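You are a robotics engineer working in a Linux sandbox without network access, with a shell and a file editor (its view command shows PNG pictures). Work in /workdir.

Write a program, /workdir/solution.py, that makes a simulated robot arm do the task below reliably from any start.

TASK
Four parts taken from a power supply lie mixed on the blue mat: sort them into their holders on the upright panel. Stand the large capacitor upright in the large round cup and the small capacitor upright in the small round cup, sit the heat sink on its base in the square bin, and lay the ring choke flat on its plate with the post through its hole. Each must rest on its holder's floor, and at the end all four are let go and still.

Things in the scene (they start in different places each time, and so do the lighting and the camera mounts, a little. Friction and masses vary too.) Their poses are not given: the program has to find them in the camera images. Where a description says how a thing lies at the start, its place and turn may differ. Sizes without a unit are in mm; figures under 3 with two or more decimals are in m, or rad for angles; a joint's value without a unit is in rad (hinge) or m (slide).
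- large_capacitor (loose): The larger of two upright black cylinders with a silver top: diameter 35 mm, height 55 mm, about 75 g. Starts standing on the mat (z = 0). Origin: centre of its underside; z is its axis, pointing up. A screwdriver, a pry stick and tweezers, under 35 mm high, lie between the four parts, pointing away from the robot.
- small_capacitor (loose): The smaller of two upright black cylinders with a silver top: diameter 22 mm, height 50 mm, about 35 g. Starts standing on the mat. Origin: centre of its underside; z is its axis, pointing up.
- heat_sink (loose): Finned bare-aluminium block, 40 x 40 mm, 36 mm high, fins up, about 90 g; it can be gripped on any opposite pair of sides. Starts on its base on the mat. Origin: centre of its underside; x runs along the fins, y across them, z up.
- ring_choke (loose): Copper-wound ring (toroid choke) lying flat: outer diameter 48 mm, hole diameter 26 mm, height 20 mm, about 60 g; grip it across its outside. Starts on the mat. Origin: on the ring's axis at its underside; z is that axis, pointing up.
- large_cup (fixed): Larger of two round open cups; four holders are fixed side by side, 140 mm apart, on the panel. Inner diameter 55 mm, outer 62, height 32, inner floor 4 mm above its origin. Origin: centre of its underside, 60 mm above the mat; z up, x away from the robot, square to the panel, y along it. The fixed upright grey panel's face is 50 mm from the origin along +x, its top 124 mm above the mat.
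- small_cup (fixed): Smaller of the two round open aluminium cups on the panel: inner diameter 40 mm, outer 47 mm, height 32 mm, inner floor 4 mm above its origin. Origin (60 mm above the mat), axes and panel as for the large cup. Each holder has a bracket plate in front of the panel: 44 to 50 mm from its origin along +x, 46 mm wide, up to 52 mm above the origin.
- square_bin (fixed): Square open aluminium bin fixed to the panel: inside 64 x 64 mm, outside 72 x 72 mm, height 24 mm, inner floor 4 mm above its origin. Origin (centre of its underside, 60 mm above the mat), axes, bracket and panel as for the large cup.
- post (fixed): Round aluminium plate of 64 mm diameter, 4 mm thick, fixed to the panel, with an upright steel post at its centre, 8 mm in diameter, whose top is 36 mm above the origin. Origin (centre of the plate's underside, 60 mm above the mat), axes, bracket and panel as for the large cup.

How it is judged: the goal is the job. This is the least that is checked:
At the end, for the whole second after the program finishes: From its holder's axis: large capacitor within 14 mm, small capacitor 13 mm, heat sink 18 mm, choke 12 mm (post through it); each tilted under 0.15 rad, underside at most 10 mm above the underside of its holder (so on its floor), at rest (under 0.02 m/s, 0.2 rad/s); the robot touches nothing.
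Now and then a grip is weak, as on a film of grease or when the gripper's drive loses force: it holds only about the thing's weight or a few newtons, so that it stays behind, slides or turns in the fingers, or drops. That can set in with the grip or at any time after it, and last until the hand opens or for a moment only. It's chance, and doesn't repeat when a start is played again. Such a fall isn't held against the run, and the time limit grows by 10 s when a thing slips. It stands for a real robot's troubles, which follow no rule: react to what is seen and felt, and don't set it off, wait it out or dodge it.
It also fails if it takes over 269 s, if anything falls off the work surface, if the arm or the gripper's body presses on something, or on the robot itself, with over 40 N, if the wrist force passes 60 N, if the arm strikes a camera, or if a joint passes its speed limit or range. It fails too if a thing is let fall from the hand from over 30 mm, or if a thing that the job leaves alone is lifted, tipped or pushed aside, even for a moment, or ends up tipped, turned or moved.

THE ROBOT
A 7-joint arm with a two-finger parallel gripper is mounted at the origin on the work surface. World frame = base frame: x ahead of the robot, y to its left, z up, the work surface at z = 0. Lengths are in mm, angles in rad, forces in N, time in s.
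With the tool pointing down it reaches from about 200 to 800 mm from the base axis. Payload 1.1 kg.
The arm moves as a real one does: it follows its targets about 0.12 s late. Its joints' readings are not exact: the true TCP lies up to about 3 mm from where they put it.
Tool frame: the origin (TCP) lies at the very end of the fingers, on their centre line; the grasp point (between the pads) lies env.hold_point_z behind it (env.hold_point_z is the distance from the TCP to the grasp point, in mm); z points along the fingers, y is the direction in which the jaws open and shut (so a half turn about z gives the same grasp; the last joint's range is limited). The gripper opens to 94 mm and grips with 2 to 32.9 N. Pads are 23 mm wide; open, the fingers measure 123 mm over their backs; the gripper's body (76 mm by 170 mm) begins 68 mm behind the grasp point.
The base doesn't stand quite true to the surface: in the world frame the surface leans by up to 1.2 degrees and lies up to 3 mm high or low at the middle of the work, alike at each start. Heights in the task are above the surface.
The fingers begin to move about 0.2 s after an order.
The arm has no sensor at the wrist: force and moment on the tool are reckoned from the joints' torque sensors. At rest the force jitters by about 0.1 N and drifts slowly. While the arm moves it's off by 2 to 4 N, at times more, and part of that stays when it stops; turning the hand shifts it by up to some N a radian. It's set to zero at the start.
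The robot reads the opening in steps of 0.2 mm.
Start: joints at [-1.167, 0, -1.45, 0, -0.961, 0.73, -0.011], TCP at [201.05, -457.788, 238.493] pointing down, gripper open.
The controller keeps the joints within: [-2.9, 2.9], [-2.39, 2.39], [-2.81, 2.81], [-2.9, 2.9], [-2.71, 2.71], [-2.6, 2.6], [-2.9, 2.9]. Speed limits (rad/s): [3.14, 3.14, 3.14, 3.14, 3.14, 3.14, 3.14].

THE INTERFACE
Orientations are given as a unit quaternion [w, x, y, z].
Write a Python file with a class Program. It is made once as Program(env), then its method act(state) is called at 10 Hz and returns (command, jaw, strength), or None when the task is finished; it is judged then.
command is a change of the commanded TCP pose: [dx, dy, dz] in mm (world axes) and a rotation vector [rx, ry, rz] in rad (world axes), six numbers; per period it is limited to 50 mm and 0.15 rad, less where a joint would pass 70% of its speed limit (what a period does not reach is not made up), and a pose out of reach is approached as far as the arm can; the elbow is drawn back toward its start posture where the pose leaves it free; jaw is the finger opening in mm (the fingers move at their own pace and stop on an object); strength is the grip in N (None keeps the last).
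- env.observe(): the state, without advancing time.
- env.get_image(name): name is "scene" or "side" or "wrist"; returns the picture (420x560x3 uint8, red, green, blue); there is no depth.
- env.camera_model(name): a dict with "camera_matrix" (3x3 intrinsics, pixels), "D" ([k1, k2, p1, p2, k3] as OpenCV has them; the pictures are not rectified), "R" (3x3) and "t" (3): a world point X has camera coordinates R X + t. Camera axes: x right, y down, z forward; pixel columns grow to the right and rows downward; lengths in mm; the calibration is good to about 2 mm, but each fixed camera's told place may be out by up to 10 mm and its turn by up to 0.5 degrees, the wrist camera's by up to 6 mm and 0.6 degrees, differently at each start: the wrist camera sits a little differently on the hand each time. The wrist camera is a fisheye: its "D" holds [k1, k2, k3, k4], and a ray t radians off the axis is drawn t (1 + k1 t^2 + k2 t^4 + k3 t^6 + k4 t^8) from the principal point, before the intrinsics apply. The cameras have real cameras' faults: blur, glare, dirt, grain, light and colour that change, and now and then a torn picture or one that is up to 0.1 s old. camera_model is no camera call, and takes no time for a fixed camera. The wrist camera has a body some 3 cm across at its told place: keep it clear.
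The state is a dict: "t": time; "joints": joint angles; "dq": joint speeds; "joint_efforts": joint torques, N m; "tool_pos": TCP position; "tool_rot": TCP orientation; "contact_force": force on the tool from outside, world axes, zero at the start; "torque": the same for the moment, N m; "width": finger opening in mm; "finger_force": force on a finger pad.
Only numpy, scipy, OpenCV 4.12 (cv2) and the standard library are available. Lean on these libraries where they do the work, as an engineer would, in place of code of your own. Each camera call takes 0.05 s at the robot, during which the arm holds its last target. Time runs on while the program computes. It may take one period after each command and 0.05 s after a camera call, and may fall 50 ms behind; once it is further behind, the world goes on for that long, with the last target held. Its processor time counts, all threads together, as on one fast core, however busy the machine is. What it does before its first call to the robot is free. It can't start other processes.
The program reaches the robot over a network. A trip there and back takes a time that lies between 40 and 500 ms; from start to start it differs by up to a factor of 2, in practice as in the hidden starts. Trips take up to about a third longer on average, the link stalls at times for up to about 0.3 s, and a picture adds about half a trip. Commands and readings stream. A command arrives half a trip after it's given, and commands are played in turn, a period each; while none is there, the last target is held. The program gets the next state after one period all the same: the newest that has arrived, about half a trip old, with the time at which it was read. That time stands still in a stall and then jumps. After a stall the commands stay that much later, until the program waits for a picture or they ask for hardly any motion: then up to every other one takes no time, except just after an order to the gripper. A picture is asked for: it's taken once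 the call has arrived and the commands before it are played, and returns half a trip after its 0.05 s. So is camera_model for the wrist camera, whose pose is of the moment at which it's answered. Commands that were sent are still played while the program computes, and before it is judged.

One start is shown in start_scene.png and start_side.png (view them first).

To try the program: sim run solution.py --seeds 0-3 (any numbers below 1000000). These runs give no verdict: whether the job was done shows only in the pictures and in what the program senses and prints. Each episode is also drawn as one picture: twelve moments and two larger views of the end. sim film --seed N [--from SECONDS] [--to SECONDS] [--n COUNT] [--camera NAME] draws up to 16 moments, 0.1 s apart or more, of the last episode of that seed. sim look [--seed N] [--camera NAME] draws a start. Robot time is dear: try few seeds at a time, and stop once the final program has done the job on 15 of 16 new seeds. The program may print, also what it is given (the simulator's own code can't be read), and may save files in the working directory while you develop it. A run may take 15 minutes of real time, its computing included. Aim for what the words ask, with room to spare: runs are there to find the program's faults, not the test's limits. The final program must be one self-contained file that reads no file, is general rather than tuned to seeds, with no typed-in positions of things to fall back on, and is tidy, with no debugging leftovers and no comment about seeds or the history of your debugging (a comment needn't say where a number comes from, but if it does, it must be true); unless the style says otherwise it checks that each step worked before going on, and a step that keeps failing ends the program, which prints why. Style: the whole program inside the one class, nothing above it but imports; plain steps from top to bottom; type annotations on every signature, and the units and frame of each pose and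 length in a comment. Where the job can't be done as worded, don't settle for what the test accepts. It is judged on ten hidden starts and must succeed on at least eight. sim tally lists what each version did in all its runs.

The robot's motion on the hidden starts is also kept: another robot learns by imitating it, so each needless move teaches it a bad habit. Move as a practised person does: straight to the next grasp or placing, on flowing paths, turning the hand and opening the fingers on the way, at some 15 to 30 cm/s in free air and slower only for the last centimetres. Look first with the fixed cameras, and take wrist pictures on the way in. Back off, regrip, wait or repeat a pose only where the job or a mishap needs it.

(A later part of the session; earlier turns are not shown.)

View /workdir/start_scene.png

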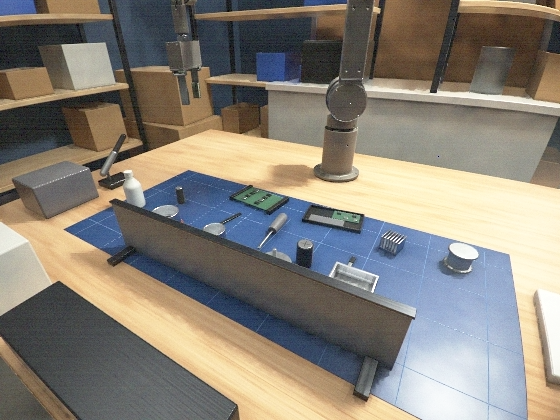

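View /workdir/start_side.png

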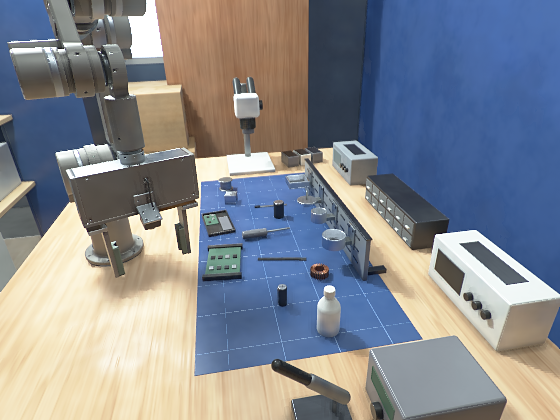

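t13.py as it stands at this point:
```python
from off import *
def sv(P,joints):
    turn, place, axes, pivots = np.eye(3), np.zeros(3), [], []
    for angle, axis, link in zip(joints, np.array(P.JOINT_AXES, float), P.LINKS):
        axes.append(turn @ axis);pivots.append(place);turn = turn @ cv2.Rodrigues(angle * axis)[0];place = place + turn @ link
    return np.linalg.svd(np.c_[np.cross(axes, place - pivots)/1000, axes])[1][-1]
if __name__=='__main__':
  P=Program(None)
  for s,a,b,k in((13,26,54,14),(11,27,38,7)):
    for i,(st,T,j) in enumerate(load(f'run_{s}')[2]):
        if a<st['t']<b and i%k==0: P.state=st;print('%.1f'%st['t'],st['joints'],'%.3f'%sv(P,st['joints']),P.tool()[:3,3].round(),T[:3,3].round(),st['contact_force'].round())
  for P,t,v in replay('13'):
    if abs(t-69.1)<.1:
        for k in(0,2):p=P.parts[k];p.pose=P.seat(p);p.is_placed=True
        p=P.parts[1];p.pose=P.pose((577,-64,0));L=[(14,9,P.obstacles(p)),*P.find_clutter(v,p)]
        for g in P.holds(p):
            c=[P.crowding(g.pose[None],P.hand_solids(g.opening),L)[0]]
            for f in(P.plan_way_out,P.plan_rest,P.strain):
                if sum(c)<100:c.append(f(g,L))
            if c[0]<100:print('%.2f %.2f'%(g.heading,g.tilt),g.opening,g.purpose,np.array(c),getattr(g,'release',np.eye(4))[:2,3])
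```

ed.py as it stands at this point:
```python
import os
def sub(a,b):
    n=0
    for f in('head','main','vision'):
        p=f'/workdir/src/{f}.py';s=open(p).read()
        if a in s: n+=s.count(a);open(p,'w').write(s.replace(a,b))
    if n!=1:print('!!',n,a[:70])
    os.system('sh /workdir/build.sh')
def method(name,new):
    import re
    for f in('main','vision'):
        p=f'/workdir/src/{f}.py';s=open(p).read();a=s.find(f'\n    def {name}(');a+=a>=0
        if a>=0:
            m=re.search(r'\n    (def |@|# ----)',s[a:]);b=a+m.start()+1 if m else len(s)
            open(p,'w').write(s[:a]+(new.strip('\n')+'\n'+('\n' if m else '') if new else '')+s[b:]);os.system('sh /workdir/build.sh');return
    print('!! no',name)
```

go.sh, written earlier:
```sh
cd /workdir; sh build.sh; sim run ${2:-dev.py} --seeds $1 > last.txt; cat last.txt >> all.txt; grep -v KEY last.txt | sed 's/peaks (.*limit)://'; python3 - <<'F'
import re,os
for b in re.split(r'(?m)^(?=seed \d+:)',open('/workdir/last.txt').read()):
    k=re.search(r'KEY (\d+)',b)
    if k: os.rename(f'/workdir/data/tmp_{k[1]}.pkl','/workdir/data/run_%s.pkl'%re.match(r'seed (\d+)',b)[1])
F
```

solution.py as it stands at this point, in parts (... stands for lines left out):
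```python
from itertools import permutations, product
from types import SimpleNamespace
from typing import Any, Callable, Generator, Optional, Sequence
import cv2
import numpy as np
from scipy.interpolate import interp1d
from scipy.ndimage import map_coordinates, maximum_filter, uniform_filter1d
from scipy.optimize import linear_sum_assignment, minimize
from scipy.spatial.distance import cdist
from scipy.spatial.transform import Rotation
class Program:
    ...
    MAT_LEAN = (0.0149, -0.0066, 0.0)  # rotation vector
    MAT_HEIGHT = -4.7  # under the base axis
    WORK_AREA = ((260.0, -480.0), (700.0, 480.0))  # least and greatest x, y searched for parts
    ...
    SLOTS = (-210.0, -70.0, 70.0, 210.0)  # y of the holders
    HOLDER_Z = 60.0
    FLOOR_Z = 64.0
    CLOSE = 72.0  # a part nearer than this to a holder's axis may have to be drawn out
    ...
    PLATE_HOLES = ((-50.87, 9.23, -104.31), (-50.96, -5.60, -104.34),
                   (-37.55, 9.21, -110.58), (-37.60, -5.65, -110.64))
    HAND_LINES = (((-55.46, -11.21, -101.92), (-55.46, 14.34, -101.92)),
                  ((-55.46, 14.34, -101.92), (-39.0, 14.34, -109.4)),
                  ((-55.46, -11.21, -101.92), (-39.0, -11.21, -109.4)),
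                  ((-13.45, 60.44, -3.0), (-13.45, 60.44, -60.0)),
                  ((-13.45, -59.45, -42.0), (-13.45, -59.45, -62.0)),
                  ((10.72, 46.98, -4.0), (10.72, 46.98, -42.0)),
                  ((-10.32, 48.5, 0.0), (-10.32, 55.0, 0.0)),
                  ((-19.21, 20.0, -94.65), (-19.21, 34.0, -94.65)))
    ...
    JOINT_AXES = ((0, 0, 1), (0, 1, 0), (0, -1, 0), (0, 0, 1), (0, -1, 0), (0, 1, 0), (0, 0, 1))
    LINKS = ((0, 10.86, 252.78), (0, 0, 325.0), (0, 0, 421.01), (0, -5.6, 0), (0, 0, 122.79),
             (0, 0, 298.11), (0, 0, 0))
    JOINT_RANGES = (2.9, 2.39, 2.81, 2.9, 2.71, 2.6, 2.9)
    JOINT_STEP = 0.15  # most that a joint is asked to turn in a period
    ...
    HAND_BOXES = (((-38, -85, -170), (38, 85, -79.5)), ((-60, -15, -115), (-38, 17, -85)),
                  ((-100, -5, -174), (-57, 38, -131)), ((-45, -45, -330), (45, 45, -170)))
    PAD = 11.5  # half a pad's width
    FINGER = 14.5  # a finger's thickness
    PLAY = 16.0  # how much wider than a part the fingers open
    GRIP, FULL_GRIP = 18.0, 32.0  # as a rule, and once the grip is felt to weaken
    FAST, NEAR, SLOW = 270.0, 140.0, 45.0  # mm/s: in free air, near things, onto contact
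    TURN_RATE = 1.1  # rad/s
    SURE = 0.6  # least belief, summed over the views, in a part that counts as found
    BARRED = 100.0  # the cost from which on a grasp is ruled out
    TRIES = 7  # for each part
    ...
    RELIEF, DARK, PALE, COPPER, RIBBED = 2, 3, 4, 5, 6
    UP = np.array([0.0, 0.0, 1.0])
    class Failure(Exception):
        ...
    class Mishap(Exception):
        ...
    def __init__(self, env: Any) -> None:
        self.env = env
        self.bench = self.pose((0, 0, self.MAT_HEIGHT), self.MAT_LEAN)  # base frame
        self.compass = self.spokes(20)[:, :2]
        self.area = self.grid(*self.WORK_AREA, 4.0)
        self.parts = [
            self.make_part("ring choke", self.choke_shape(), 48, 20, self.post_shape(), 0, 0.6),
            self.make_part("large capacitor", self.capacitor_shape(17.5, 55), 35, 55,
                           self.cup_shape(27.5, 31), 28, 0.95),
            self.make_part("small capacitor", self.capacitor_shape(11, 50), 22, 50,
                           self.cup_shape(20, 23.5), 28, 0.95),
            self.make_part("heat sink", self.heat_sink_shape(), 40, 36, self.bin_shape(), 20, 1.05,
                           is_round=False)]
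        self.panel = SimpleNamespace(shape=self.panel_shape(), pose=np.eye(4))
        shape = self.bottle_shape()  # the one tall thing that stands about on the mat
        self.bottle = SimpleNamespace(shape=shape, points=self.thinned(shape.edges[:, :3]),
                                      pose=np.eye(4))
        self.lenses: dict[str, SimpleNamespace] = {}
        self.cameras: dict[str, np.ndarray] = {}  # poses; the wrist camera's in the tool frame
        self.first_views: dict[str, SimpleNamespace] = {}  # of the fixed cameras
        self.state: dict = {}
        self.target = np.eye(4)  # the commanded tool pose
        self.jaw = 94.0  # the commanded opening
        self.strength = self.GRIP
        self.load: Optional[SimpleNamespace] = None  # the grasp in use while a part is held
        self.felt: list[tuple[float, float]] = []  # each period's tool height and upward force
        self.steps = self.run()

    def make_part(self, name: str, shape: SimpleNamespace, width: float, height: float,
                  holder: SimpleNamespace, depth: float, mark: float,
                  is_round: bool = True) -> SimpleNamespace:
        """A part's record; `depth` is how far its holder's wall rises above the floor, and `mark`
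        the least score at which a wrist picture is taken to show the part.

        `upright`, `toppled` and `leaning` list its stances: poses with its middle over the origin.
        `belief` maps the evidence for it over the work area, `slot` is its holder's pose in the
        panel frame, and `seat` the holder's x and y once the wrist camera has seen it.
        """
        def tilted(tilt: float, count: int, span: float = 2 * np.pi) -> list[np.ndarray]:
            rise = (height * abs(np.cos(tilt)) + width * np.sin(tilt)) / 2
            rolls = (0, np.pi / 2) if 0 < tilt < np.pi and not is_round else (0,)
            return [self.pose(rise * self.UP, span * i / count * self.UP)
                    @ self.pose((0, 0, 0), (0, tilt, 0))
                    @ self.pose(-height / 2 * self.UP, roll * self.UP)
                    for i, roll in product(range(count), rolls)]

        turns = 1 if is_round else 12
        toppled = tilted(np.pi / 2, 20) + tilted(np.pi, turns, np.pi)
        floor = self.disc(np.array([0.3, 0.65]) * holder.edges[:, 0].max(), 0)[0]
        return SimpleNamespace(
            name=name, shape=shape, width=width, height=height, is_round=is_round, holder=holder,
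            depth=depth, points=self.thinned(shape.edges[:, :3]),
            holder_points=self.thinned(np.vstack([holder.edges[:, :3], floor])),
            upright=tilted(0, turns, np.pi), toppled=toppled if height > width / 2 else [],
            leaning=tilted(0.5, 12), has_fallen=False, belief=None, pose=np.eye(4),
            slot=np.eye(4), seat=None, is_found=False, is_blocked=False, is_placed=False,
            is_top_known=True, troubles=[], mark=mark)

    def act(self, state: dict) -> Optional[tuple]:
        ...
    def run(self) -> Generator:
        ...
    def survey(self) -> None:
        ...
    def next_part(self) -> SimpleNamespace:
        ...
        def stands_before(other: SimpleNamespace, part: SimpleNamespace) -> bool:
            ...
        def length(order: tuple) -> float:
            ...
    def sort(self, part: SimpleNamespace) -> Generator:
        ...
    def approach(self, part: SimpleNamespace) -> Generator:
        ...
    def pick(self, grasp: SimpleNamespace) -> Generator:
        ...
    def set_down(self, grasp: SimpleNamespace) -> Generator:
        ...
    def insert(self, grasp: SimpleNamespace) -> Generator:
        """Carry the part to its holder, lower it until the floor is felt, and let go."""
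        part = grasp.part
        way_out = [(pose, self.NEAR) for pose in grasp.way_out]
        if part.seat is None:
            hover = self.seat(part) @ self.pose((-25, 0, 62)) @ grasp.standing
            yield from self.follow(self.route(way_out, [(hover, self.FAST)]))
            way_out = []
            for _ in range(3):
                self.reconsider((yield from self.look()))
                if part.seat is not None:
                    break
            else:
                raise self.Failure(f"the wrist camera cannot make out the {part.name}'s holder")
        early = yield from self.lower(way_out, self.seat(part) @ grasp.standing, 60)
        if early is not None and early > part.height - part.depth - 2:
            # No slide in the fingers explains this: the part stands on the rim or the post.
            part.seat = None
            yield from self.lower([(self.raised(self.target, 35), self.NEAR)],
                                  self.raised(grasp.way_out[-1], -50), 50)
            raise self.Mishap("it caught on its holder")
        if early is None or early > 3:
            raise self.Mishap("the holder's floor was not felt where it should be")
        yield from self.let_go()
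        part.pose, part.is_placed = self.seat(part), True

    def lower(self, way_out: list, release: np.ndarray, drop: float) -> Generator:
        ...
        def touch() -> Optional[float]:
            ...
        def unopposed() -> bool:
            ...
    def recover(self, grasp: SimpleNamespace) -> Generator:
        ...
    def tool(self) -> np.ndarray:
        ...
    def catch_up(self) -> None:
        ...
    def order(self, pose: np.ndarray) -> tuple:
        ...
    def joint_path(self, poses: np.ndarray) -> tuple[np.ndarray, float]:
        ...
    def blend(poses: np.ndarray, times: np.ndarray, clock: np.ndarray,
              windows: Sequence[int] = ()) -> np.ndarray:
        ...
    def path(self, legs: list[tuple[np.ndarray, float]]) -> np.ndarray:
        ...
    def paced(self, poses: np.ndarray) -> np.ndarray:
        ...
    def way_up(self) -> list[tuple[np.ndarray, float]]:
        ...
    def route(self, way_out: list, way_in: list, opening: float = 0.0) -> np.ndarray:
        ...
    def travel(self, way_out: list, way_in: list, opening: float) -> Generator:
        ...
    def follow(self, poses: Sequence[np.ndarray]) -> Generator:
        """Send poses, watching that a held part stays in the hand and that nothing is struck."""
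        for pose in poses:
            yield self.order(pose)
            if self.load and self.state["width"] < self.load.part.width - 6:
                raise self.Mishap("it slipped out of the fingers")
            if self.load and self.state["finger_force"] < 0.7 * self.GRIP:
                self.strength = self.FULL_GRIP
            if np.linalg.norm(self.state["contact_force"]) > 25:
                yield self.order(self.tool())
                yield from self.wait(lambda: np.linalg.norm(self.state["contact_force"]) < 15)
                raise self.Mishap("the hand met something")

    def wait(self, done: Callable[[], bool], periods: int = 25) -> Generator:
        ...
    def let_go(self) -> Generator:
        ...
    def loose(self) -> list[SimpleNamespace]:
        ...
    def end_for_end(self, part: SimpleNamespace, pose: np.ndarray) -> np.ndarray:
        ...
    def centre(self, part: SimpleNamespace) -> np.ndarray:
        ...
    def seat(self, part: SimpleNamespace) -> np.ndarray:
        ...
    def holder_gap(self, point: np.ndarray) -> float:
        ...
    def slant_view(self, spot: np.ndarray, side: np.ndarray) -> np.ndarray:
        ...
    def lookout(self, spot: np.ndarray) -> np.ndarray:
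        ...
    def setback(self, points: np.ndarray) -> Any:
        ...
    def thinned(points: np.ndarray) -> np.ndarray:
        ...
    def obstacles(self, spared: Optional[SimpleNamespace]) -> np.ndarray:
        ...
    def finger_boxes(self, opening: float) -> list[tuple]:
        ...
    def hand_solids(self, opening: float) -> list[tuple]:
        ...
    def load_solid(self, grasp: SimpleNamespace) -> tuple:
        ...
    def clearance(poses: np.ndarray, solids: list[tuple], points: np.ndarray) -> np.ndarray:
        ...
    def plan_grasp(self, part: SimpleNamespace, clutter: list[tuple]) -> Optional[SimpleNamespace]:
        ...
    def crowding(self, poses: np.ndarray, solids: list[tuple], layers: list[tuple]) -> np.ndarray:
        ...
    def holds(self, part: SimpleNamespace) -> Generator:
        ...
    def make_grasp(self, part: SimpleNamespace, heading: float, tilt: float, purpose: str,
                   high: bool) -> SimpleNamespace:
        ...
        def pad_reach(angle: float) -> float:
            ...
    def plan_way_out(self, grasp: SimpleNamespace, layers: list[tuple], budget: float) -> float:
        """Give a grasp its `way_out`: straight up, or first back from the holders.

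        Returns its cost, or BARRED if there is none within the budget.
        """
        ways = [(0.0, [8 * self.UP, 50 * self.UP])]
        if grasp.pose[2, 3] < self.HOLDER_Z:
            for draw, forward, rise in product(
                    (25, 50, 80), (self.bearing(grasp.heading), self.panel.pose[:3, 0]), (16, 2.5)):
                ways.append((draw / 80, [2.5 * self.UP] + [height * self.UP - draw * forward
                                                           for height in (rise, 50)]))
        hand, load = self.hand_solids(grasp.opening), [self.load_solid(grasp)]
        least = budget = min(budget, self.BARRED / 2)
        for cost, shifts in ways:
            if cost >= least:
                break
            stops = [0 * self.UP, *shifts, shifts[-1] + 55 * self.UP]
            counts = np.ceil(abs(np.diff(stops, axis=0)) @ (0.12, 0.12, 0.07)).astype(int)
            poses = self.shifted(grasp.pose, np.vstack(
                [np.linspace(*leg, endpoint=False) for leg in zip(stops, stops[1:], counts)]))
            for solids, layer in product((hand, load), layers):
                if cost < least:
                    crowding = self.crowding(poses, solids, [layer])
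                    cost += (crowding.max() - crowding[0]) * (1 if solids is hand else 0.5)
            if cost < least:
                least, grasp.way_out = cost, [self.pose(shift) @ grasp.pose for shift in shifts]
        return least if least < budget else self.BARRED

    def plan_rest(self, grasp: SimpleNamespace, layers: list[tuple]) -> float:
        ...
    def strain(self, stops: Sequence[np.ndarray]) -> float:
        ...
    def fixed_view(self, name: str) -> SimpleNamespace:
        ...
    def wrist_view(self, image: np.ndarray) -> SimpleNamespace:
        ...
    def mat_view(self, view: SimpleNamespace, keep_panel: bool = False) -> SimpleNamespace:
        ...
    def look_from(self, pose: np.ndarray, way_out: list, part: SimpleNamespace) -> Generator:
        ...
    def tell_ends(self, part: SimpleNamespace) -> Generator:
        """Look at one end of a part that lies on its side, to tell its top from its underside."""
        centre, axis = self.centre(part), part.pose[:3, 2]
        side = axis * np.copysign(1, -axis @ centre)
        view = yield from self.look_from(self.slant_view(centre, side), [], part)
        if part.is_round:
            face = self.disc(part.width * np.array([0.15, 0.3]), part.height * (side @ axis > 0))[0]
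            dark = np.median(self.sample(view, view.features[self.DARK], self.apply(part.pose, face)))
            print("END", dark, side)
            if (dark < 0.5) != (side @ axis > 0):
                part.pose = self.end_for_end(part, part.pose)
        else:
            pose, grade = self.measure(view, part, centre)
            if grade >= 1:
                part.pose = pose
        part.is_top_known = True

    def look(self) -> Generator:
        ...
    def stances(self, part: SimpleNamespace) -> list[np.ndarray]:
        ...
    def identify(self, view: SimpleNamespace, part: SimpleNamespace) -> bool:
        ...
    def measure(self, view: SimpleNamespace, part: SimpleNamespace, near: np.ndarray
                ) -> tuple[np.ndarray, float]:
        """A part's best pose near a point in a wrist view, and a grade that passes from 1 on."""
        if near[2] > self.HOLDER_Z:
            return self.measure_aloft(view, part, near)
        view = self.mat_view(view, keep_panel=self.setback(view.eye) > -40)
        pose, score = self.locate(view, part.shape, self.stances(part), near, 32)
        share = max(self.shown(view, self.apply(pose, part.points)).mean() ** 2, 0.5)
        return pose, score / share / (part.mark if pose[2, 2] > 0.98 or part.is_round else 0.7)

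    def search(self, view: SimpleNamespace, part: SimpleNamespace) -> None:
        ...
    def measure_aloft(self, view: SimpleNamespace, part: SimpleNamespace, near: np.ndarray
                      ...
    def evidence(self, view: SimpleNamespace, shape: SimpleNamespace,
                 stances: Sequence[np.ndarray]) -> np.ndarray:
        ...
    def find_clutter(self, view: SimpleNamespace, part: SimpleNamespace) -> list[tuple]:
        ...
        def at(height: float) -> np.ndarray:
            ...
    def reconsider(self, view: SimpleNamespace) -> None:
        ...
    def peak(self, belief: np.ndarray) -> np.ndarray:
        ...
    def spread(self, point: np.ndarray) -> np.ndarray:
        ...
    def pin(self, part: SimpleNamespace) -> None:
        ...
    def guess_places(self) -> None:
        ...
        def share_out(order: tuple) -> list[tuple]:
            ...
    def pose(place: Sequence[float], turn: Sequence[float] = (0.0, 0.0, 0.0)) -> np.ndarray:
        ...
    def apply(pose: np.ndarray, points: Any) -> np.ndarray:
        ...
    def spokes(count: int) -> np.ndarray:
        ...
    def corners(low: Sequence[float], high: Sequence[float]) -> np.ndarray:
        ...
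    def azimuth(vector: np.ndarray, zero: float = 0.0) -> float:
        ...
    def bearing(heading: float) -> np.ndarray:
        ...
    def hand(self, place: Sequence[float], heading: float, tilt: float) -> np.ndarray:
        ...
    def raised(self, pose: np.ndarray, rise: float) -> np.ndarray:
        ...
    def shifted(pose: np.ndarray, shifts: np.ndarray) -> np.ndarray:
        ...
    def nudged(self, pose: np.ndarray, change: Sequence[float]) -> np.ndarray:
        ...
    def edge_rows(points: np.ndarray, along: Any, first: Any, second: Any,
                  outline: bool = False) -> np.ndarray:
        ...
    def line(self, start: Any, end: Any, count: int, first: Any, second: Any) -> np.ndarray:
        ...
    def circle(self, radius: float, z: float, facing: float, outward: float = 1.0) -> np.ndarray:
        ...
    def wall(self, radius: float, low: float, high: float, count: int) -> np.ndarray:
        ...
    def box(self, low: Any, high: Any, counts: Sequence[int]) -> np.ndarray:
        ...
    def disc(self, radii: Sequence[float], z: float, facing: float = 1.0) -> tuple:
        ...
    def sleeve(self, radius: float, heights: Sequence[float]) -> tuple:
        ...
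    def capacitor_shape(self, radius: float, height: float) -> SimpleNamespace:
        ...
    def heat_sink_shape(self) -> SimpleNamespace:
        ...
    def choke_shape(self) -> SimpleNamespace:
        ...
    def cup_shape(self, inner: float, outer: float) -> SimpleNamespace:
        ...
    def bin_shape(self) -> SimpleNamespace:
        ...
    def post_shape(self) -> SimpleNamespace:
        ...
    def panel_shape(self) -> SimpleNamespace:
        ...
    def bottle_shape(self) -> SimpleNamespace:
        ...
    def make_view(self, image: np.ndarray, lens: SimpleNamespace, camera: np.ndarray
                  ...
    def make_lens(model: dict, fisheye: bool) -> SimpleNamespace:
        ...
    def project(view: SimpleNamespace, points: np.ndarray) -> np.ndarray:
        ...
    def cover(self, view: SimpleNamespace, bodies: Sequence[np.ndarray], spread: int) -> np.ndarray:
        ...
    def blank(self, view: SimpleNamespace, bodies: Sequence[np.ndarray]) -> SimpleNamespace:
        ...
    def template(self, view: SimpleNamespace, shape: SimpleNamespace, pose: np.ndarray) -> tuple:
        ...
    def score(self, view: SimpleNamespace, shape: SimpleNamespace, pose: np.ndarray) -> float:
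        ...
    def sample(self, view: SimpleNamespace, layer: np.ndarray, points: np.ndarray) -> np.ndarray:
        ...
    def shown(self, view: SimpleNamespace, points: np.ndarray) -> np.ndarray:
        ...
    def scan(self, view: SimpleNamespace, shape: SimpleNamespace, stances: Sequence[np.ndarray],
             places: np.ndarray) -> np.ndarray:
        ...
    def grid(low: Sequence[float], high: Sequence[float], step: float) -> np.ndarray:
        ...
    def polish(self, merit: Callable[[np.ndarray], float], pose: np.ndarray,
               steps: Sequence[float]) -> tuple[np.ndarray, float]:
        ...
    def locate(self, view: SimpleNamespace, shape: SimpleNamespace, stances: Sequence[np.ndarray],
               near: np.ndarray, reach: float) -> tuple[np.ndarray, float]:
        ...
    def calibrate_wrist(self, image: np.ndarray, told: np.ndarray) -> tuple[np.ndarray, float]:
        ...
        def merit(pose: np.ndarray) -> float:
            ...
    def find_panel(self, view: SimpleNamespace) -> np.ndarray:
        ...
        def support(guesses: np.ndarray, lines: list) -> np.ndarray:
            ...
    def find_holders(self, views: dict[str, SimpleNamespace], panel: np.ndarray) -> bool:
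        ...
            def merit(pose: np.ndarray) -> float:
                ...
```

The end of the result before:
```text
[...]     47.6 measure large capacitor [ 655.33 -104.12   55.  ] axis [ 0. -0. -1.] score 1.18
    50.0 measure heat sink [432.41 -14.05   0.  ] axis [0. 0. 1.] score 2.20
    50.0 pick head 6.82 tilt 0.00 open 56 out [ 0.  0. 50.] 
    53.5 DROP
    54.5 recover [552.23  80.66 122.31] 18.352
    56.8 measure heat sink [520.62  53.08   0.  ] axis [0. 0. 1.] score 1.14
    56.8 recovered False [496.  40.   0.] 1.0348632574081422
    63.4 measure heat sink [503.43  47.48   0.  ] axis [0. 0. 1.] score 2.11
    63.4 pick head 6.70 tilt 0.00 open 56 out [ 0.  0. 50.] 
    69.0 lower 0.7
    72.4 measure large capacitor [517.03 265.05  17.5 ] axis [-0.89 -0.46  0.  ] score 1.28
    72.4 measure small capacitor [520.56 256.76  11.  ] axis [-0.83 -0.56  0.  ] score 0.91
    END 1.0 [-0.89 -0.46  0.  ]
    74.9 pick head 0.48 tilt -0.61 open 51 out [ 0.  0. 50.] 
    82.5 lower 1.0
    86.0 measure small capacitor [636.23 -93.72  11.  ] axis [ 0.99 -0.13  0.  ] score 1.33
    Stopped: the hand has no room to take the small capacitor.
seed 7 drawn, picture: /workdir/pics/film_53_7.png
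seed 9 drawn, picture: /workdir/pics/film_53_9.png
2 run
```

```bash
cd /workdir; python3 - <<'E'
from t13 import *
P=Program(None)
for i,(st,T,j) in enumerate(load('run_7')[2]):
    if 19.5<st['t']<21.3: P.state=st;print('%.1f'%st['t'],st['joints'],P.tool()[:3,3].round(),T[:3,3].round(),st['contact_force'].round(),st['torque'].round(1))
E
sim film --seed 7 --from 19.8 --to 21.3 --n 6 --camera wrist
```

```text
19.6 [-0.53  0.47 -1.26  0.28 -0.86  0.85  0.43] [ 524. -176.  102.] [ 531. -232.   88.] [-1.  1.  0.] [-0.2  0.1  0. ]
19.7 [-0.56  0.51 -1.23  0.31 -0.86  0.88  0.5 ] [ 525. -185.  102.] [ 531. -233.   75.] [ 2. -1. -0.] [-0.3 -0.2 -0.1]
19.8 [-0.6   0.54 -1.19  0.34 -0.86  0.91  0.57] [ 525. -195.  102.] [ 531. -233.   61.] [ 0.  0. -1.] [-0.3 -0.1 -0.1]
19.9 [-0.64  0.58 -1.16  0.37 -0.85  0.94  0.65] [ 527. -207.  101.] [ 531. -233.   47.] [-0. -1. -0.] [-0.4 -0.   0.1]
20.0 [-0.67  0.61 -1.13  0.4  -0.85  0.96  0.71] [ 528. -217.  100.] [ 533. -233.   35.] [ 0. -1.  2.] [-0.2  0.  -0. ]
20.1 [-0.69  0.64 -1.12  0.42 -0.84  0.97  0.75] [ 529. -224.   95.] [ 539. -233.   24.] [ 1. -1. -1.] [-0.5 -0.2 -0.1]
20.2 [-0.7   0.65 -1.12  0.43 -0.84  0.97  0.77] [ 529. -228.   88.] [ 547. -234.   17.] [ 1. -2.  1.] [-0.4 -0.1 -0. ]
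20.3 [-0.71  0.67 -1.12  0.44 -0.83  0.97  0.78] [ 530. -231.   77.] [ 553. -234.   12.] [ 0. -1. -1.] [-0.5 -0.1  0. ]
20.4 [-0.71  0.69 -1.12  0.44 -0.81  0.96  0.77] [ 533. -234.   63.] [ 556. -234.   10.] [ 0. -2.  2.] [-0.3  0.   0. ]
20.5 [-0.71  0.71 -1.13  0.44 -0.8   0.94  0.76] [ 533. -234.   48.] [ 556. -234.   10.] [ 0. -3.  1.] [-0.4  0.   0.1]
20.6 [-0.71  0.73 -1.13  0.44 -0.79  0.94  0.76] [ 535. -235.   37.] [ 535. -235.   37.] [ 2. -7. 34.] [ 2.4 -1.3 -0.4]
20.7 [-0.71  0.75 -1.11  0.46 -0.78  0.94  0.76] [ 545. -235.   34.] [ 535. -235.   37.] [ 6. -0. 34.] [ 3.5 -1.8 -0.4]
20.8 [-0.7   0.77 -1.09  0.46 -0.77  0.94  0.76] [ 552. -237.   27.] [ 535. -235.   37.] [ 1. -2.  0.] [-0.4 -0.1 -0.1]
20.9 [-0.7   0.8  -1.08  0.45 -0.76  0.94  0.77] [ 550. -236.   11.] [ 535. -235.   37.] [-0. -1. -1.] [-0.4 -0.   0.1]
21.0 [-0.69  0.81 -1.08  0.45 -0.76  0.94  0.77] [ 552. -235.    8.] [ 535. -235.   37.] [-0. -1.  0.] [-0.4  0.   0.1]
21.1 [-0.69  0.8  -1.08  0.45 -0.77  0.94  0.77] [ 551. -235.   13.] [ 535. -235.   37.] [ 1. -2. -2.] [-0.6 -0.1  0.1]
21.2 [-0.7   0.76 -1.11  0.44 -0.78  0.94  0.76] [ 543. -232.   28.] [ 535. -235.   37.] [ 0. -2.  2.] [-0.3 -0.   0. ]
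picture: /workdir/pics/part_0_7.png
```

```bash
cd /workdir; python3 - <<'E'
from ed import *
sub("""        hand, load = self.hand_solids(grasp.opening), [self.load_solid(grasp)]
""","""        hand, load = self.hand_solids(grasp.opening), [self.load_solid(grasp)]
        itself = (10.0, 4.0, self.apply(grasp.part.pose, grasp.part.points))  # met on the way in
        pairs = [(hand, itself), *product((hand, load), layers)]
""")
sub("for solids, layer in product((hand, load), layers):","for solids, layer in pairs:")
sub('''            print("END", dark, side)
            if (dark < 0.5)''','''            if (dark < 0.3)''')
sub("""            yield self.order(pose)
            if self.load and self.state["width"]""","""            step = (pose - self.target)[:3, 3]
            yield self.order(pose)
            if self.load and self.state["width"]""")
sub("""            if np.linalg.norm(self.state["contact_force"]) > 25:""","""            force = self.state["contact_force"]
            if np.linalg.norm(force) > 25 and force @ step < 0:""")
sub("""        return pose, score / share / (part.mark if pose[2, 2] > 0.98 or part.is_round else 0.7)""","""        return pose, score / share / part.marks[1 - round(pose[2, 2])]""")
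sub("mark=mark","marks=marks");sub("depth: float, mark: float,","depth: float, marks: Sequence[float],")
sub("and `mark`\n        the least score at which a wrist picture is taken to show the part.","and `marks`\n        are the least scores at which a wrist picture shows it upright, on its side or on its head.")
sub("0, 0.6)","0, [0.6])");sub("31), 28, 0.95)","31), 28, [0.95, 0.85, 1.25])");sub("23.5), 28, 0.95)","23.5), 28, [0.95, 0.85, 1.25])");sub("20, 1.05,\n                           ","20,\n                           [1.05, 0.75, 0.85], ")
sub("early > 3:","early > 4:")
E
sed -n '1,/# ---- Geometry/p' solution.py | sed -n '95,420p'; awk 'length>100' solution.py | wc -l
```

```bash
cd /workdir; sh go.sh 100-105 | cut -c1-140 | grep -v 'score 0.[0-7]\|aloft\|survey\|drawn' | sed 's/ axis \[0. 0. 1.\]//; s/out \[ 0.  0. 50.\]//'
```

```text
        self.state: dict = {}
        self.target = np.eye(4)  # the commanded tool pose
        self.jaw = 94.0  # the commanded opening
        self.strength = self.GRIP
        self.load: Optional[SimpleNamespace] = None  # the grasp in use while a part is held
        self.felt: list[tuple[float, float]] = []  # each period's tool height and upward force
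        self.steps = self.run()

    def make_part(self, name: str, shape: SimpleNamespace, width: float, height: float,
                  holder: SimpleNamespace, depth: float, marks: Sequence[float],
                  is_round: bool = True) -> SimpleNamespace:
        """A part's record; `depth` is how far its holder's wall rises above the floor, and `marks`
        are the least scores at which a wrist picture shows it upright, on its side or on its head.

        `upright`, `toppled` and `leaning` list its stances: poses with its middle over the origin.
        `belief` maps the evidence for it over the work area, `slot` is its holder's pose in the
        panel frame, and `seat` the holder's x and y once the wrist camera has seen it.
        """
        def tilted(tilt: float, count: int, span: float = 2 * np.pi) -> list[np.ndarray]:
            rise = (height * abs(np.cos(tilt)) + width * np.sin(tilt)) / 2
            rolls = (0, np.pi / 2) if 0 < tilt < np.pi and not is_round else (0,)
            return [self.pose(rise * self.UP, span * i / count * self.UP)
                    @ self.pose((0, 0, 0), (0, tilt, 0))
                    @ self.pose(-height / 2 * self.UP, roll * self.UP)
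                    for i, roll in product(range(count), rolls)]

        turns = 1 if is_round else 12
        toppled = tilted(np.pi / 2, 20) + tilted(np.pi, turns, np.pi)
        floor = self.disc(np.array([0.3, 0.65]) * holder.edges[:, 0].max(), 0)[0]
        return SimpleNamespace(
            name=name, shape=shape, width=width, height=height, is_round=is_round, holder=holder,
            depth=depth, points=self.thinned(shape.edges[:, :3]),
            holder_points=self.thinned(np.vstack([holder.edges[:, :3], floor])),
            upright=tilted(0, turns, np.pi), toppled=toppled if height > width / 2 else [],
            leaning=tilted(0.5, 12), has_fallen=False, belief=None, pose=np.eye(4),
            slot=np.eye(4), seat=None, is_found=False, is_blocked=False, is_placed=False,
            is_top_known=True, troubles=[], marks=marks)

    def act(self, state: dict) -> Optional[tuple]:
        self.state = state
        self.felt.append((self.tool()[2, 3], state["contact_force"][2]))
        return next(self.steps, None)

    # ---- The job

    def run(self) -> Generator:
        try:
            self.survey()
            while self.loose():
                yield from self.sort(self.next_part())
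            yield from self.follow(self.paced(self.path(self.way_up())))
            print("All four parts are in their holders.")
        except (self.Failure, self.Mishap) as reason:
            print(f"Stopped: {reason}.")

    def survey(self) -> None:
        """From the start pose: calibrate the cameras, find the holders, the parts and the bottle."""
        for name in ("scene", "side", "wrist"):
            model = self.env.camera_model(name)
            self.lenses[name] = self.make_lens(model, name == "wrist")
            inward = self.pose(model["t"], Rotation.from_matrix(model["R"]).as_rotvec())
            self.cameras[name] = np.linalg.inv(inward @ self.bench)
        self.state = self.env.observe()
        told = np.linalg.inv(self.tool()) @ self.cameras["wrist"]
        for _ in range(3):
            image = self.env.get_image("wrist")
            self.cameras["wrist"], score = self.calibrate_wrist(image, told)
            if score > 0.85:
                break
        else:
            raise self.Failure("the wrist camera cannot make out the hand")
        for _ in range(3):
            views = {name: self.fixed_view(name) for name in ("scene", "side")}
            if any(self.find_holders(views, self.find_panel(view)) for view in views.values()):
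                break
        else:
            raise self.Failure("the fixed cameras cannot make out the panel and its holders")

        self.first_views = views
        views = [self.mat_view(view) for view in (*views.values(), self.wrist_view(image))]
        self.target = self.tool()
        belief = sum(self.evidence(view, self.bottle.shape, [np.eye(4)]) for view in views)
        self.bottle.pose = self.pose(self.peak(belief))
        for part in self.parts:
            part.belief = sum(self.evidence(view, part.shape, part.upright) for view in views)
            part.belief -= np.linalg.norm(self.area, axis=2) > self.WORK_AREA[1][0]
        self.guess_places()

    def next_part(self) -> SimpleNamespace:
        """The first part of the shortest round.

        Parts near the holders come early, while there is most room, but after any part that stands
        before them. Parts not yet found come late, as they may show on the way.
        """
        def stands_before(other: SimpleNamespace, part: SimpleNamespace) -> bool:
            there, here = self.centre(other), self.centre(part)
            return (np.linalg.norm(there - here) < 140
                    and self.setback(there) > self.setback(here) + 15)

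        def length(order: tuple) -> float:
            total, place = 0.0, self.target[:3, 3]
            for rank, part in enumerate(order):
                total += np.linalg.norm((self.centre(part) - place)[:2])
                if self.holder_gap(self.centre(part)) < self.CLOSE:
                    total += 300 * rank + 1500 * any(stands_before(p, part) for p in order[rank:])
                elif not part.is_found:
                    total -= 500 * rank
                place = self.seat(part)[:3, 3]
            return total

        orders = [order for order in permutations(self.loose()) if not order[0].is_blocked]
        if not orders:
            raise self.Failure(f"the hand has no room to take the {self.loose()[0].name}")
        return min(orders, key=length)[0]

    def sort(self, part: SimpleNamespace) -> Generator:
        """Bring one part into its holder, unless it cannot be found or reached just now."""
        while not part.is_placed:
            if len(part.troubles) >= self.TRIES:
                raise self.Failure(f"gave up on the {part.name}: {'; '.join(part.troubles)}")
            grasp = yield from self.approach(part)
            if grasp is None:
                return
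            try:
                yield from self.pick(grasp)
                if grasp.purpose == "insert":
                    yield from self.insert(grasp)
                else:
                    yield from self.set_down(grasp)
                    part.troubles.append("it needed another grip")
            except self.Mishap as mishap:
                print(f"The {part.name}: {mishap}; looking for it.")
                part.troubles.append(str(mishap))
                yield from self.recover(grasp)
            for other in self.parts:
                other.is_blocked = False

    def approach(self, part: SimpleNamespace) -> Generator:
        """Move in on a part and measure it with the wrist camera. Returns a grasp, if any."""
        centre, ahead = self.centre(part), self.panel.pose[:3, 0]
        if centre[2] > self.HOLDER_Z:
            hover = self.lookout(centre)
        elif self.holder_gap(centre) < self.CLOSE:
            hover = self.slant_view(centre, -ahead)
        else:
            short = np.clip(120 - self.holder_gap(centre), 45 if part.has_fallen else 28, 50)
            hover = self.hand(centre - short * ahead + 85 * self.UP, self.azimuth(ahead), 0)
        view = yield from self.look_from(hover, self.way_up(), part)
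        found = self.identify(view, part)
        if part.is_found and not found:  # the picture may be torn
            view = yield from self.look()
            found = self.identify(view, part)
        part.is_found = found
        self.reconsider(view)
        if not found:
            part.troubles.append("it was not found")
            return None
        clutter = self.find_clutter(view, part)
        if abs(part.pose[2, 2]) < 0.5 and not part.is_top_known:
            yield from self.tell_ends(part)
        grasp = self.plan_grasp(part, clutter)
        part.is_blocked = grasp is None
        return grasp

    def pick(self, grasp: SimpleNamespace) -> Generator:
        """Bring the fingers round the part, close them, and check that they hold it."""
        way_in = [(pose, self.NEAR) for pose in grasp.way_out[::-1]] + [(grasp.pose, self.SLOW)]
        if self.strain([grasp.way_out[-1]]) > 4:  # with the wrist near straight, motion gets lost
            yield from self.travel([], way_in[:1], grasp.opening)
            yield from self.wait(lambda: abs(self.state["dq"]).max() < 0.04)
            self.catch_up()
        yield from self.travel([], way_in, grasp.opening)
        self.jaw, self.strength = 0.0, self.GRIP
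        yield from self.wait(lambda: self.state["finger_force"] > 0.75 * self.GRIP
                             or self.state["width"] < grasp.part.width - 6, 14)
        if not grasp.part.width - 6 < self.state["width"] < grasp.width + 5:
            raise self.Mishap("the fingers did not close on its sides")
        self.load = grasp

    def set_down(self, grasp: SimpleNamespace) -> Generator:
        """Put the part back on the mat, where and how it can be gripped for its holder."""
        way_out = [(pose, self.NEAR) for pose in grasp.way_out]
        if np.allclose(self.raised(grasp.release, 50), grasp.way_out[-1], atol=0.05):
            yield from self.follow(self.paced(self.path([*way_out[:-1], (grasp.release, self.SLOW)])))
        else:
            yield from self.lower(way_out, grasp.release, 50)
        grasp.part.pose = grasp.release @ grasp.held
        self.pin(grasp.part)
        yield from self.let_go()

    def insert(self, grasp: SimpleNamespace) -> Generator:
        """Carry the part to its holder, lower it until the floor is felt, and let go."""
        part = grasp.part
        way_out = [(pose, self.NEAR) for pose in grasp.way_out]
        if part.seat is None:
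            hover = self.seat(part) @ self.pose((-25, 0, 62)) @ grasp.standing
            yield from self.follow(self.route(way_out, [(hover, self.FAST)]))
            way_out = []
            for _ in range(3):
                self.reconsider((yield from self.look()))
                if part.seat is not None:
                    break
            else:
                raise self.Failure(f"the wrist camera cannot make out the {part.name}'s holder")
        early = yield from self.lower(way_out, self.seat(part) @ grasp.standing, 60)
        if early is not None and early > part.height - part.depth - 2:
            # No slide in the fingers explains this: the part stands on the rim or the post.
            part.seat = None
            yield from self.lower([(self.raised(self.target, 35), self.NEAR)],
                                  self.raised(grasp.way_out[-1], -50), 50)
            raise self.Mishap("it caught on its holder")
        if early is None or early > 4:
            raise self.Mishap("the holder's floor was not felt where it should be")
        yield from self.let_go()
        part.pose, part.is_placed = self.seat(part), True

    def lower(self, way_out: list, release: np.ndarray, drop: float) -> Generator:
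        """Carry the load to `drop` above a tool pose, bring it down, and press lightly.

        Returns how far above that pose it first touched, or None if nothing was felt.
        """
        def touch() -> Optional[float]:
            rise, force = (np.array(self.felt) - (release[2, 3], 0)).T
            top = np.flatnonzero(rise > min(drop - 12, rise.max() - 1))[-1]
            free = np.median(force[max(top - 4, 0):top + 3])
            last_free = np.flatnonzero(force < free + 3)[-1]
            return rise[last_free + 1] if top <= last_free < len(rise) - 1 else None

        def unopposed() -> bool:
            return all(height < release[2, 3] - 1 for height, _ in self.felt[-5:])

        self.felt.clear()
        way_in = [(self.raised(release, rise), speed)
                  for rise, speed in ((drop, self.FAST), (9, self.NEAR), (-3, self.SLOW))]
        poses = self.route(way_out, way_in)
        last = np.flatnonzero(poses[:, 2, 3] > release[2, 3] + 16)[-1] + 2
        yield from self.follow(poses[:last])
        if self.strength > self.GRIP:  # the part may have slid down, and touch early
            yield from self.wait(lambda: touch() is not None, 8)
        if self.strength == self.GRIP or touch() is None:
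            yield from self.follow(poses[last:])
            yield from self.wait(lambda: touch() is not None or unopposed())
        early = touch()
        yield self.order(self.raised(release, max(self.tool()[2, 3] - release[2, 3], 0)))
        return early

    def recover(self, grasp: SimpleNamespace) -> Generator:
        """After a mishap, draw back to where the wrist camera overlooks the spot, and search."""
        part, spot = grasp.part, self.tool()[:3, 3]
        if self.state["width"] < part.width - 6:
            self.load = None
        else:
            yield from self.let_go()
        part.pose = self.pose((spot - self.centre(part)) * (1, 1, 0)) @ part.pose
        part.has_fallen, part.is_top_known = True, False
        way = [self.raised(self.target, np.clip(160 - self.target[2, 3], 0, 50))]
        if self.target[2, 3] < self.HOLDER_Z and self.setback(self.target[:3, 3]) < 70:
            way = grasp.way_out[1:]  # out from under the holders first
        view = yield from self.look_from(self.lookout(spot), [(p, self.NEAR) for p in way], part)
        self.search(view, part)

    # ---- Moving

    def tool(self) -> np.ndarray:
        """The tool pose as last read."""
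        turn = Rotation.from_quat(self.state["tool_rot"], scalar_first=True).as_rotvec()
        return np.linalg.inv(self.bench) @ self.pose(self.state["tool_pos"], turn)

    def catch_up(self) -> None:
        """With the arm at rest, go on from where it is if it has fallen short of the commands."""
        lag = self.target - self.tool()
        if np.linalg.norm(lag[:3, 3]) > 3 or abs(lag[:3, :3]).max() > 0.025:
            self.target = self.tool()

    def order(self, pose: np.ndarray) -> tuple:
        """The period's command that takes the tool to a pose."""
        old, new = self.bench @ self.target, self.bench @ pose
        self.target = pose
        turn = Rotation.from_matrix(new[:3, :3] @ old[:3, :3].T).as_rotvec()
        return np.r_[new[:3, 3] - old[:3, 3], turn], self.jaw, self.strength

    def joint_path(self, poses: np.ndarray) -> tuple[np.ndarray, float]:
        """The joint angles to be expected as the tool goes through poses that lie close together,
        and the arm's least agility on the way: the Jacobian's smallest singular value (m, rad)."""
        joints, rows, agility = self.state["joints"], [], 1.0
        for goal in self.bench @ np.array([poses[0], poses[0], *poses]):
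            turn, place, axes, pivots = np.eye(3), np.zeros(3), [], []
            for angle, axis, link in zip(joints, np.array(self.JOINT_AXES, float), self.LINKS):
                axes.append(turn @ axis)
                pivots.append(place)
                turn = turn @ cv2.Rodrigues(angle * axis)[0]
                place = place + turn @ link
            jacobian = np.c_[np.cross(axes, place - pivots) / 1000, axes].T
            error = np.append((goal[:3, 3] - place) / 1000, cv2.Rodrigues(goal[:3, :3] @ turn.T)[0])
            step, *_, singular = np.linalg.lstsq(jacobian, error)
            joints, agility = joints + step, min(agility, singular[-1])
            rows.append(joints)
        return np.array(rows[2:]), agility

    @staticmethod
    def blend(poses: np.ndarray, times: np.ndarray, clock: np.ndarray,
              windows: Sequence[int] = ()) -> np.ndarray:
        """Poses given at `times`, read off at `clock` and averaged over so many readings."""
        quats = Rotation.from_matrix(poses[:, :3, :3]).as_quat()
        quats[1:] *= np.cumprod(np.copysign(1, (quats[1:] * quats[:-1]).sum(1)))[:, None]
        rows = interp1d(times, np.c_[poses[:, :3, 3], quats], axis=0)(np.clip(clock, 0, times[-1]))
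        for window in windows:
            rows = uniform_filter1d(rows, window, axis=0, mode="nearest")
        blended = np.tile(np.eye(4), (len(rows), 1, 1))
        blended[:, :3, 3] = rows[:, :3]
        blended[:, :3, :3] = Rotation.from_quat(rows[:, 3:]).as_matrix()
        return blended

    def path(self, legs: list[tuple[np.ndarray, float]]) -> np.ndarray:
        """Tool poses, a period apart, along legs (end pose, speed) with the corners rounded."""
        poses = np.array([self.target] + [pose for pose, _ in legs])
        turns = Rotation.from_matrix(poses[:, :3, :3])
        lengths = np.linalg.norm(np.diff(poses[:, :3, 3], axis=0), axis=1)
        spans = np.maximum(lengths / [speed for _, speed in legs],
                           (turns[1:] * turns[:-1].inv()).magnitude() / self.TURN_RATE)
        times = np.r_[0, np.cumsum(spans + 1e-6)]
        return self.blend(poses, times, np.arange(-0.2, times[-1] + 0.3, 0.01), (29, 13))[10::10]

    def paced(self, poses: np.ndarray) -> np.ndarray:
        """A path slowed where a joint could not keep up, as happens with the wrist near straight."""
        poses = np.array([self.target, *poses])
11
```

```text
seed 100: ran (42.88 s, 2.41 s of it while the program computed)
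   {'wrist_N': 13.25, 'joint_speed': 0.27}
  printed:
    6.6 measure heat sink [ 489.24 -211.53    0.  ] score 1.68
    6.6 pick head 6.03 tilt 0.00 open 56  
    12.8 lower 0.8
    15.7 measure large capacitor [ 511.37 -133.09    0.  ] score 1.39
    15.7 pick head -0.09 tilt 0.00 open 51  
    22.3 lower 0.8
    25.2 measure ring choke [556.36 123.87   0.  ] score 1.16
    25.2 pick head -0.09 tilt 0.26 open 64  
    29.9 lower 1.0
    33.5 measure small capacitor [459.82 289.95   0.  ] score 1.39
    33.5 pick head -0.09 tilt 0.00 open 38  
    39.7 lower 1.7
    All four parts are in their holders.
seed 101: ran (44.34 s, 2.02 s of it while the program computed)
   {'wrist_N': 8.56, 'joint_speed': 0.28}
  printed:
    6.4 measure heat sink [ 414.78 -267.78    0.  ] score 1.56
    6.4 pick head 0.44 tilt 0.00 open 56  
    13.5 lower 0.8
    17.7 measure large capacitor [503.74 312.47   0.  ] score 1.49
    17.7 pick head 0.02 tilt 0.00 open 51  
    24.1 lower 1.0
    27.6 measure small capacitor [425.42 190.47   0.  ] score 1.39
    27.6 pick head 0.02 tilt 0.00 open 38  
    32.6 lower 0.7
    36.1 measure ring choke [ 531.53 -113.02    0.  ] score 1.48
    36.1 pick head 0.02 tilt 0.00 open 64  
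    41.0 lower 0.7
    All four parts are in their holders.
seed 102: ran (44.8 s, 1.78 s of it while the program computed)
   {'wrist_N': 16.2, 'joint_speed': 0.27}
  printed:
    6.2 measure ring choke [ 463.89 -350.92    0.  ] score 1.56
    6.2 pick head -0.30 tilt 0.00 open 64  
    14.7 lower 1.1
    18.3 measure small capacitor [372.25 216.24   0.  ] score 1.26
    18.3 pick head -0.04 tilt 0.00 open 38  
    23.4 lower 0.5
    26.8 measure large capacitor [468.9  100.41   0.  ] score 1.36
    26.8 pick head -0.04 tilt 0.00 open 51  
    33.1 lower 0.7
    36.6 measure heat sink [ 502.51 -143.2     0.  ] score 2.05
    36.6 pick head -0.04 tilt 0.00 open 56  
    41.3 lower 3.9
    All four parts are in their holders.
seed 103: ran (46.48 s, 2.67 s of it while the program computed)
   {'wrist_N': 10.01, 'joint_speed': 0.45}
  printed:
    5.9 measure heat sink [ 537.72 -368.26    0.  ] score 2.02
    5.9 pick head 7.18 tilt 0.00 open 56 out [-16. -20.  50.] 
    14.2 lower 1.5
    17.1 measure small capacitor [ 504.79 -119.72    0.  ] score 1.39
    17.1 pick head 0.07 tilt 0.00 open 38  
    21.7 lower 0.6
    25.1 measure large capacitor [524.81 -30.7    0.  ] score 1.71
    25.1 pick head -0.45 tilt 0.00 open 51 out [-22.  11.  50.] 
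    33.5 lower 0.5
    38.3 measure ring choke [421.57 286.93   0.  ] score 1.66
    38.3 pick head 0.07 tilt 0.00 open 64  
    43.1 lower 1.0
    All four parts are in their holders.
seed 104: ran (42.13 s, 1.93 s of it while the program computed)
   {'wrist_N': 8.58, 'joint_speed': 0.32}
  printed:
    5.7 measure heat sink [ 412.57 -298.84    0.  ] score 1.74
    5.7 pick head 0.49 tilt 0.00 open 56  
    13.0 lower 1.0
    16.4 measure small capacitor [483.35 268.32   0.  ] score 1.25
    16.4 pick head -0.08 tilt 0.00 open 38  
    21.2 lower 0.8
    24.6 measure ring choke [418.5   28.72   0.  ] score 1.39
    24.6 pick head -0.34 tilt 0.00 open 64  
    31.5 lower 0.2
    34.5 measure large capacitor [ 557.75 -168.76    0.  ] score 1.48
    34.5 pick head -0.07 tilt 0.00 open 51  
    38.9 lower 1.1
    All four parts are in their holders.
seed 105: ran (45.08 s, 2.67 s of it while the program computed)
   {'wrist_N': 14.53, 'joint_speed': 0.46}
  printed:
    5.4 measure ring choke [ 498.64 -164.08    0.  ] score 1.90
    5.4 pick head 0.25 tilt 0.96 open 64 out [-50.   0.  50.] 
    12.3 lower 0.6
    17.8 measure small capacitor [378.41 317.14   0.  ] score 1.55
    17.8 pick head -0.01 tilt 0.00 open 38  
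    24.0 lower -3.8
    27.2 measure large capacitor [ 338.92 -313.06    0.  ] score 1.58
    27.2 pick head -0.01 tilt 0.00 open 51  
    34.6 lower -1.8
    37.5 measure heat sink [409.62 148.65   0.  ] score 1.72
    37.5 pick head 0.16 tilt 0.00 open 56  
    41.9 lower -0.3
    All four parts are in their holders.
6 run
```

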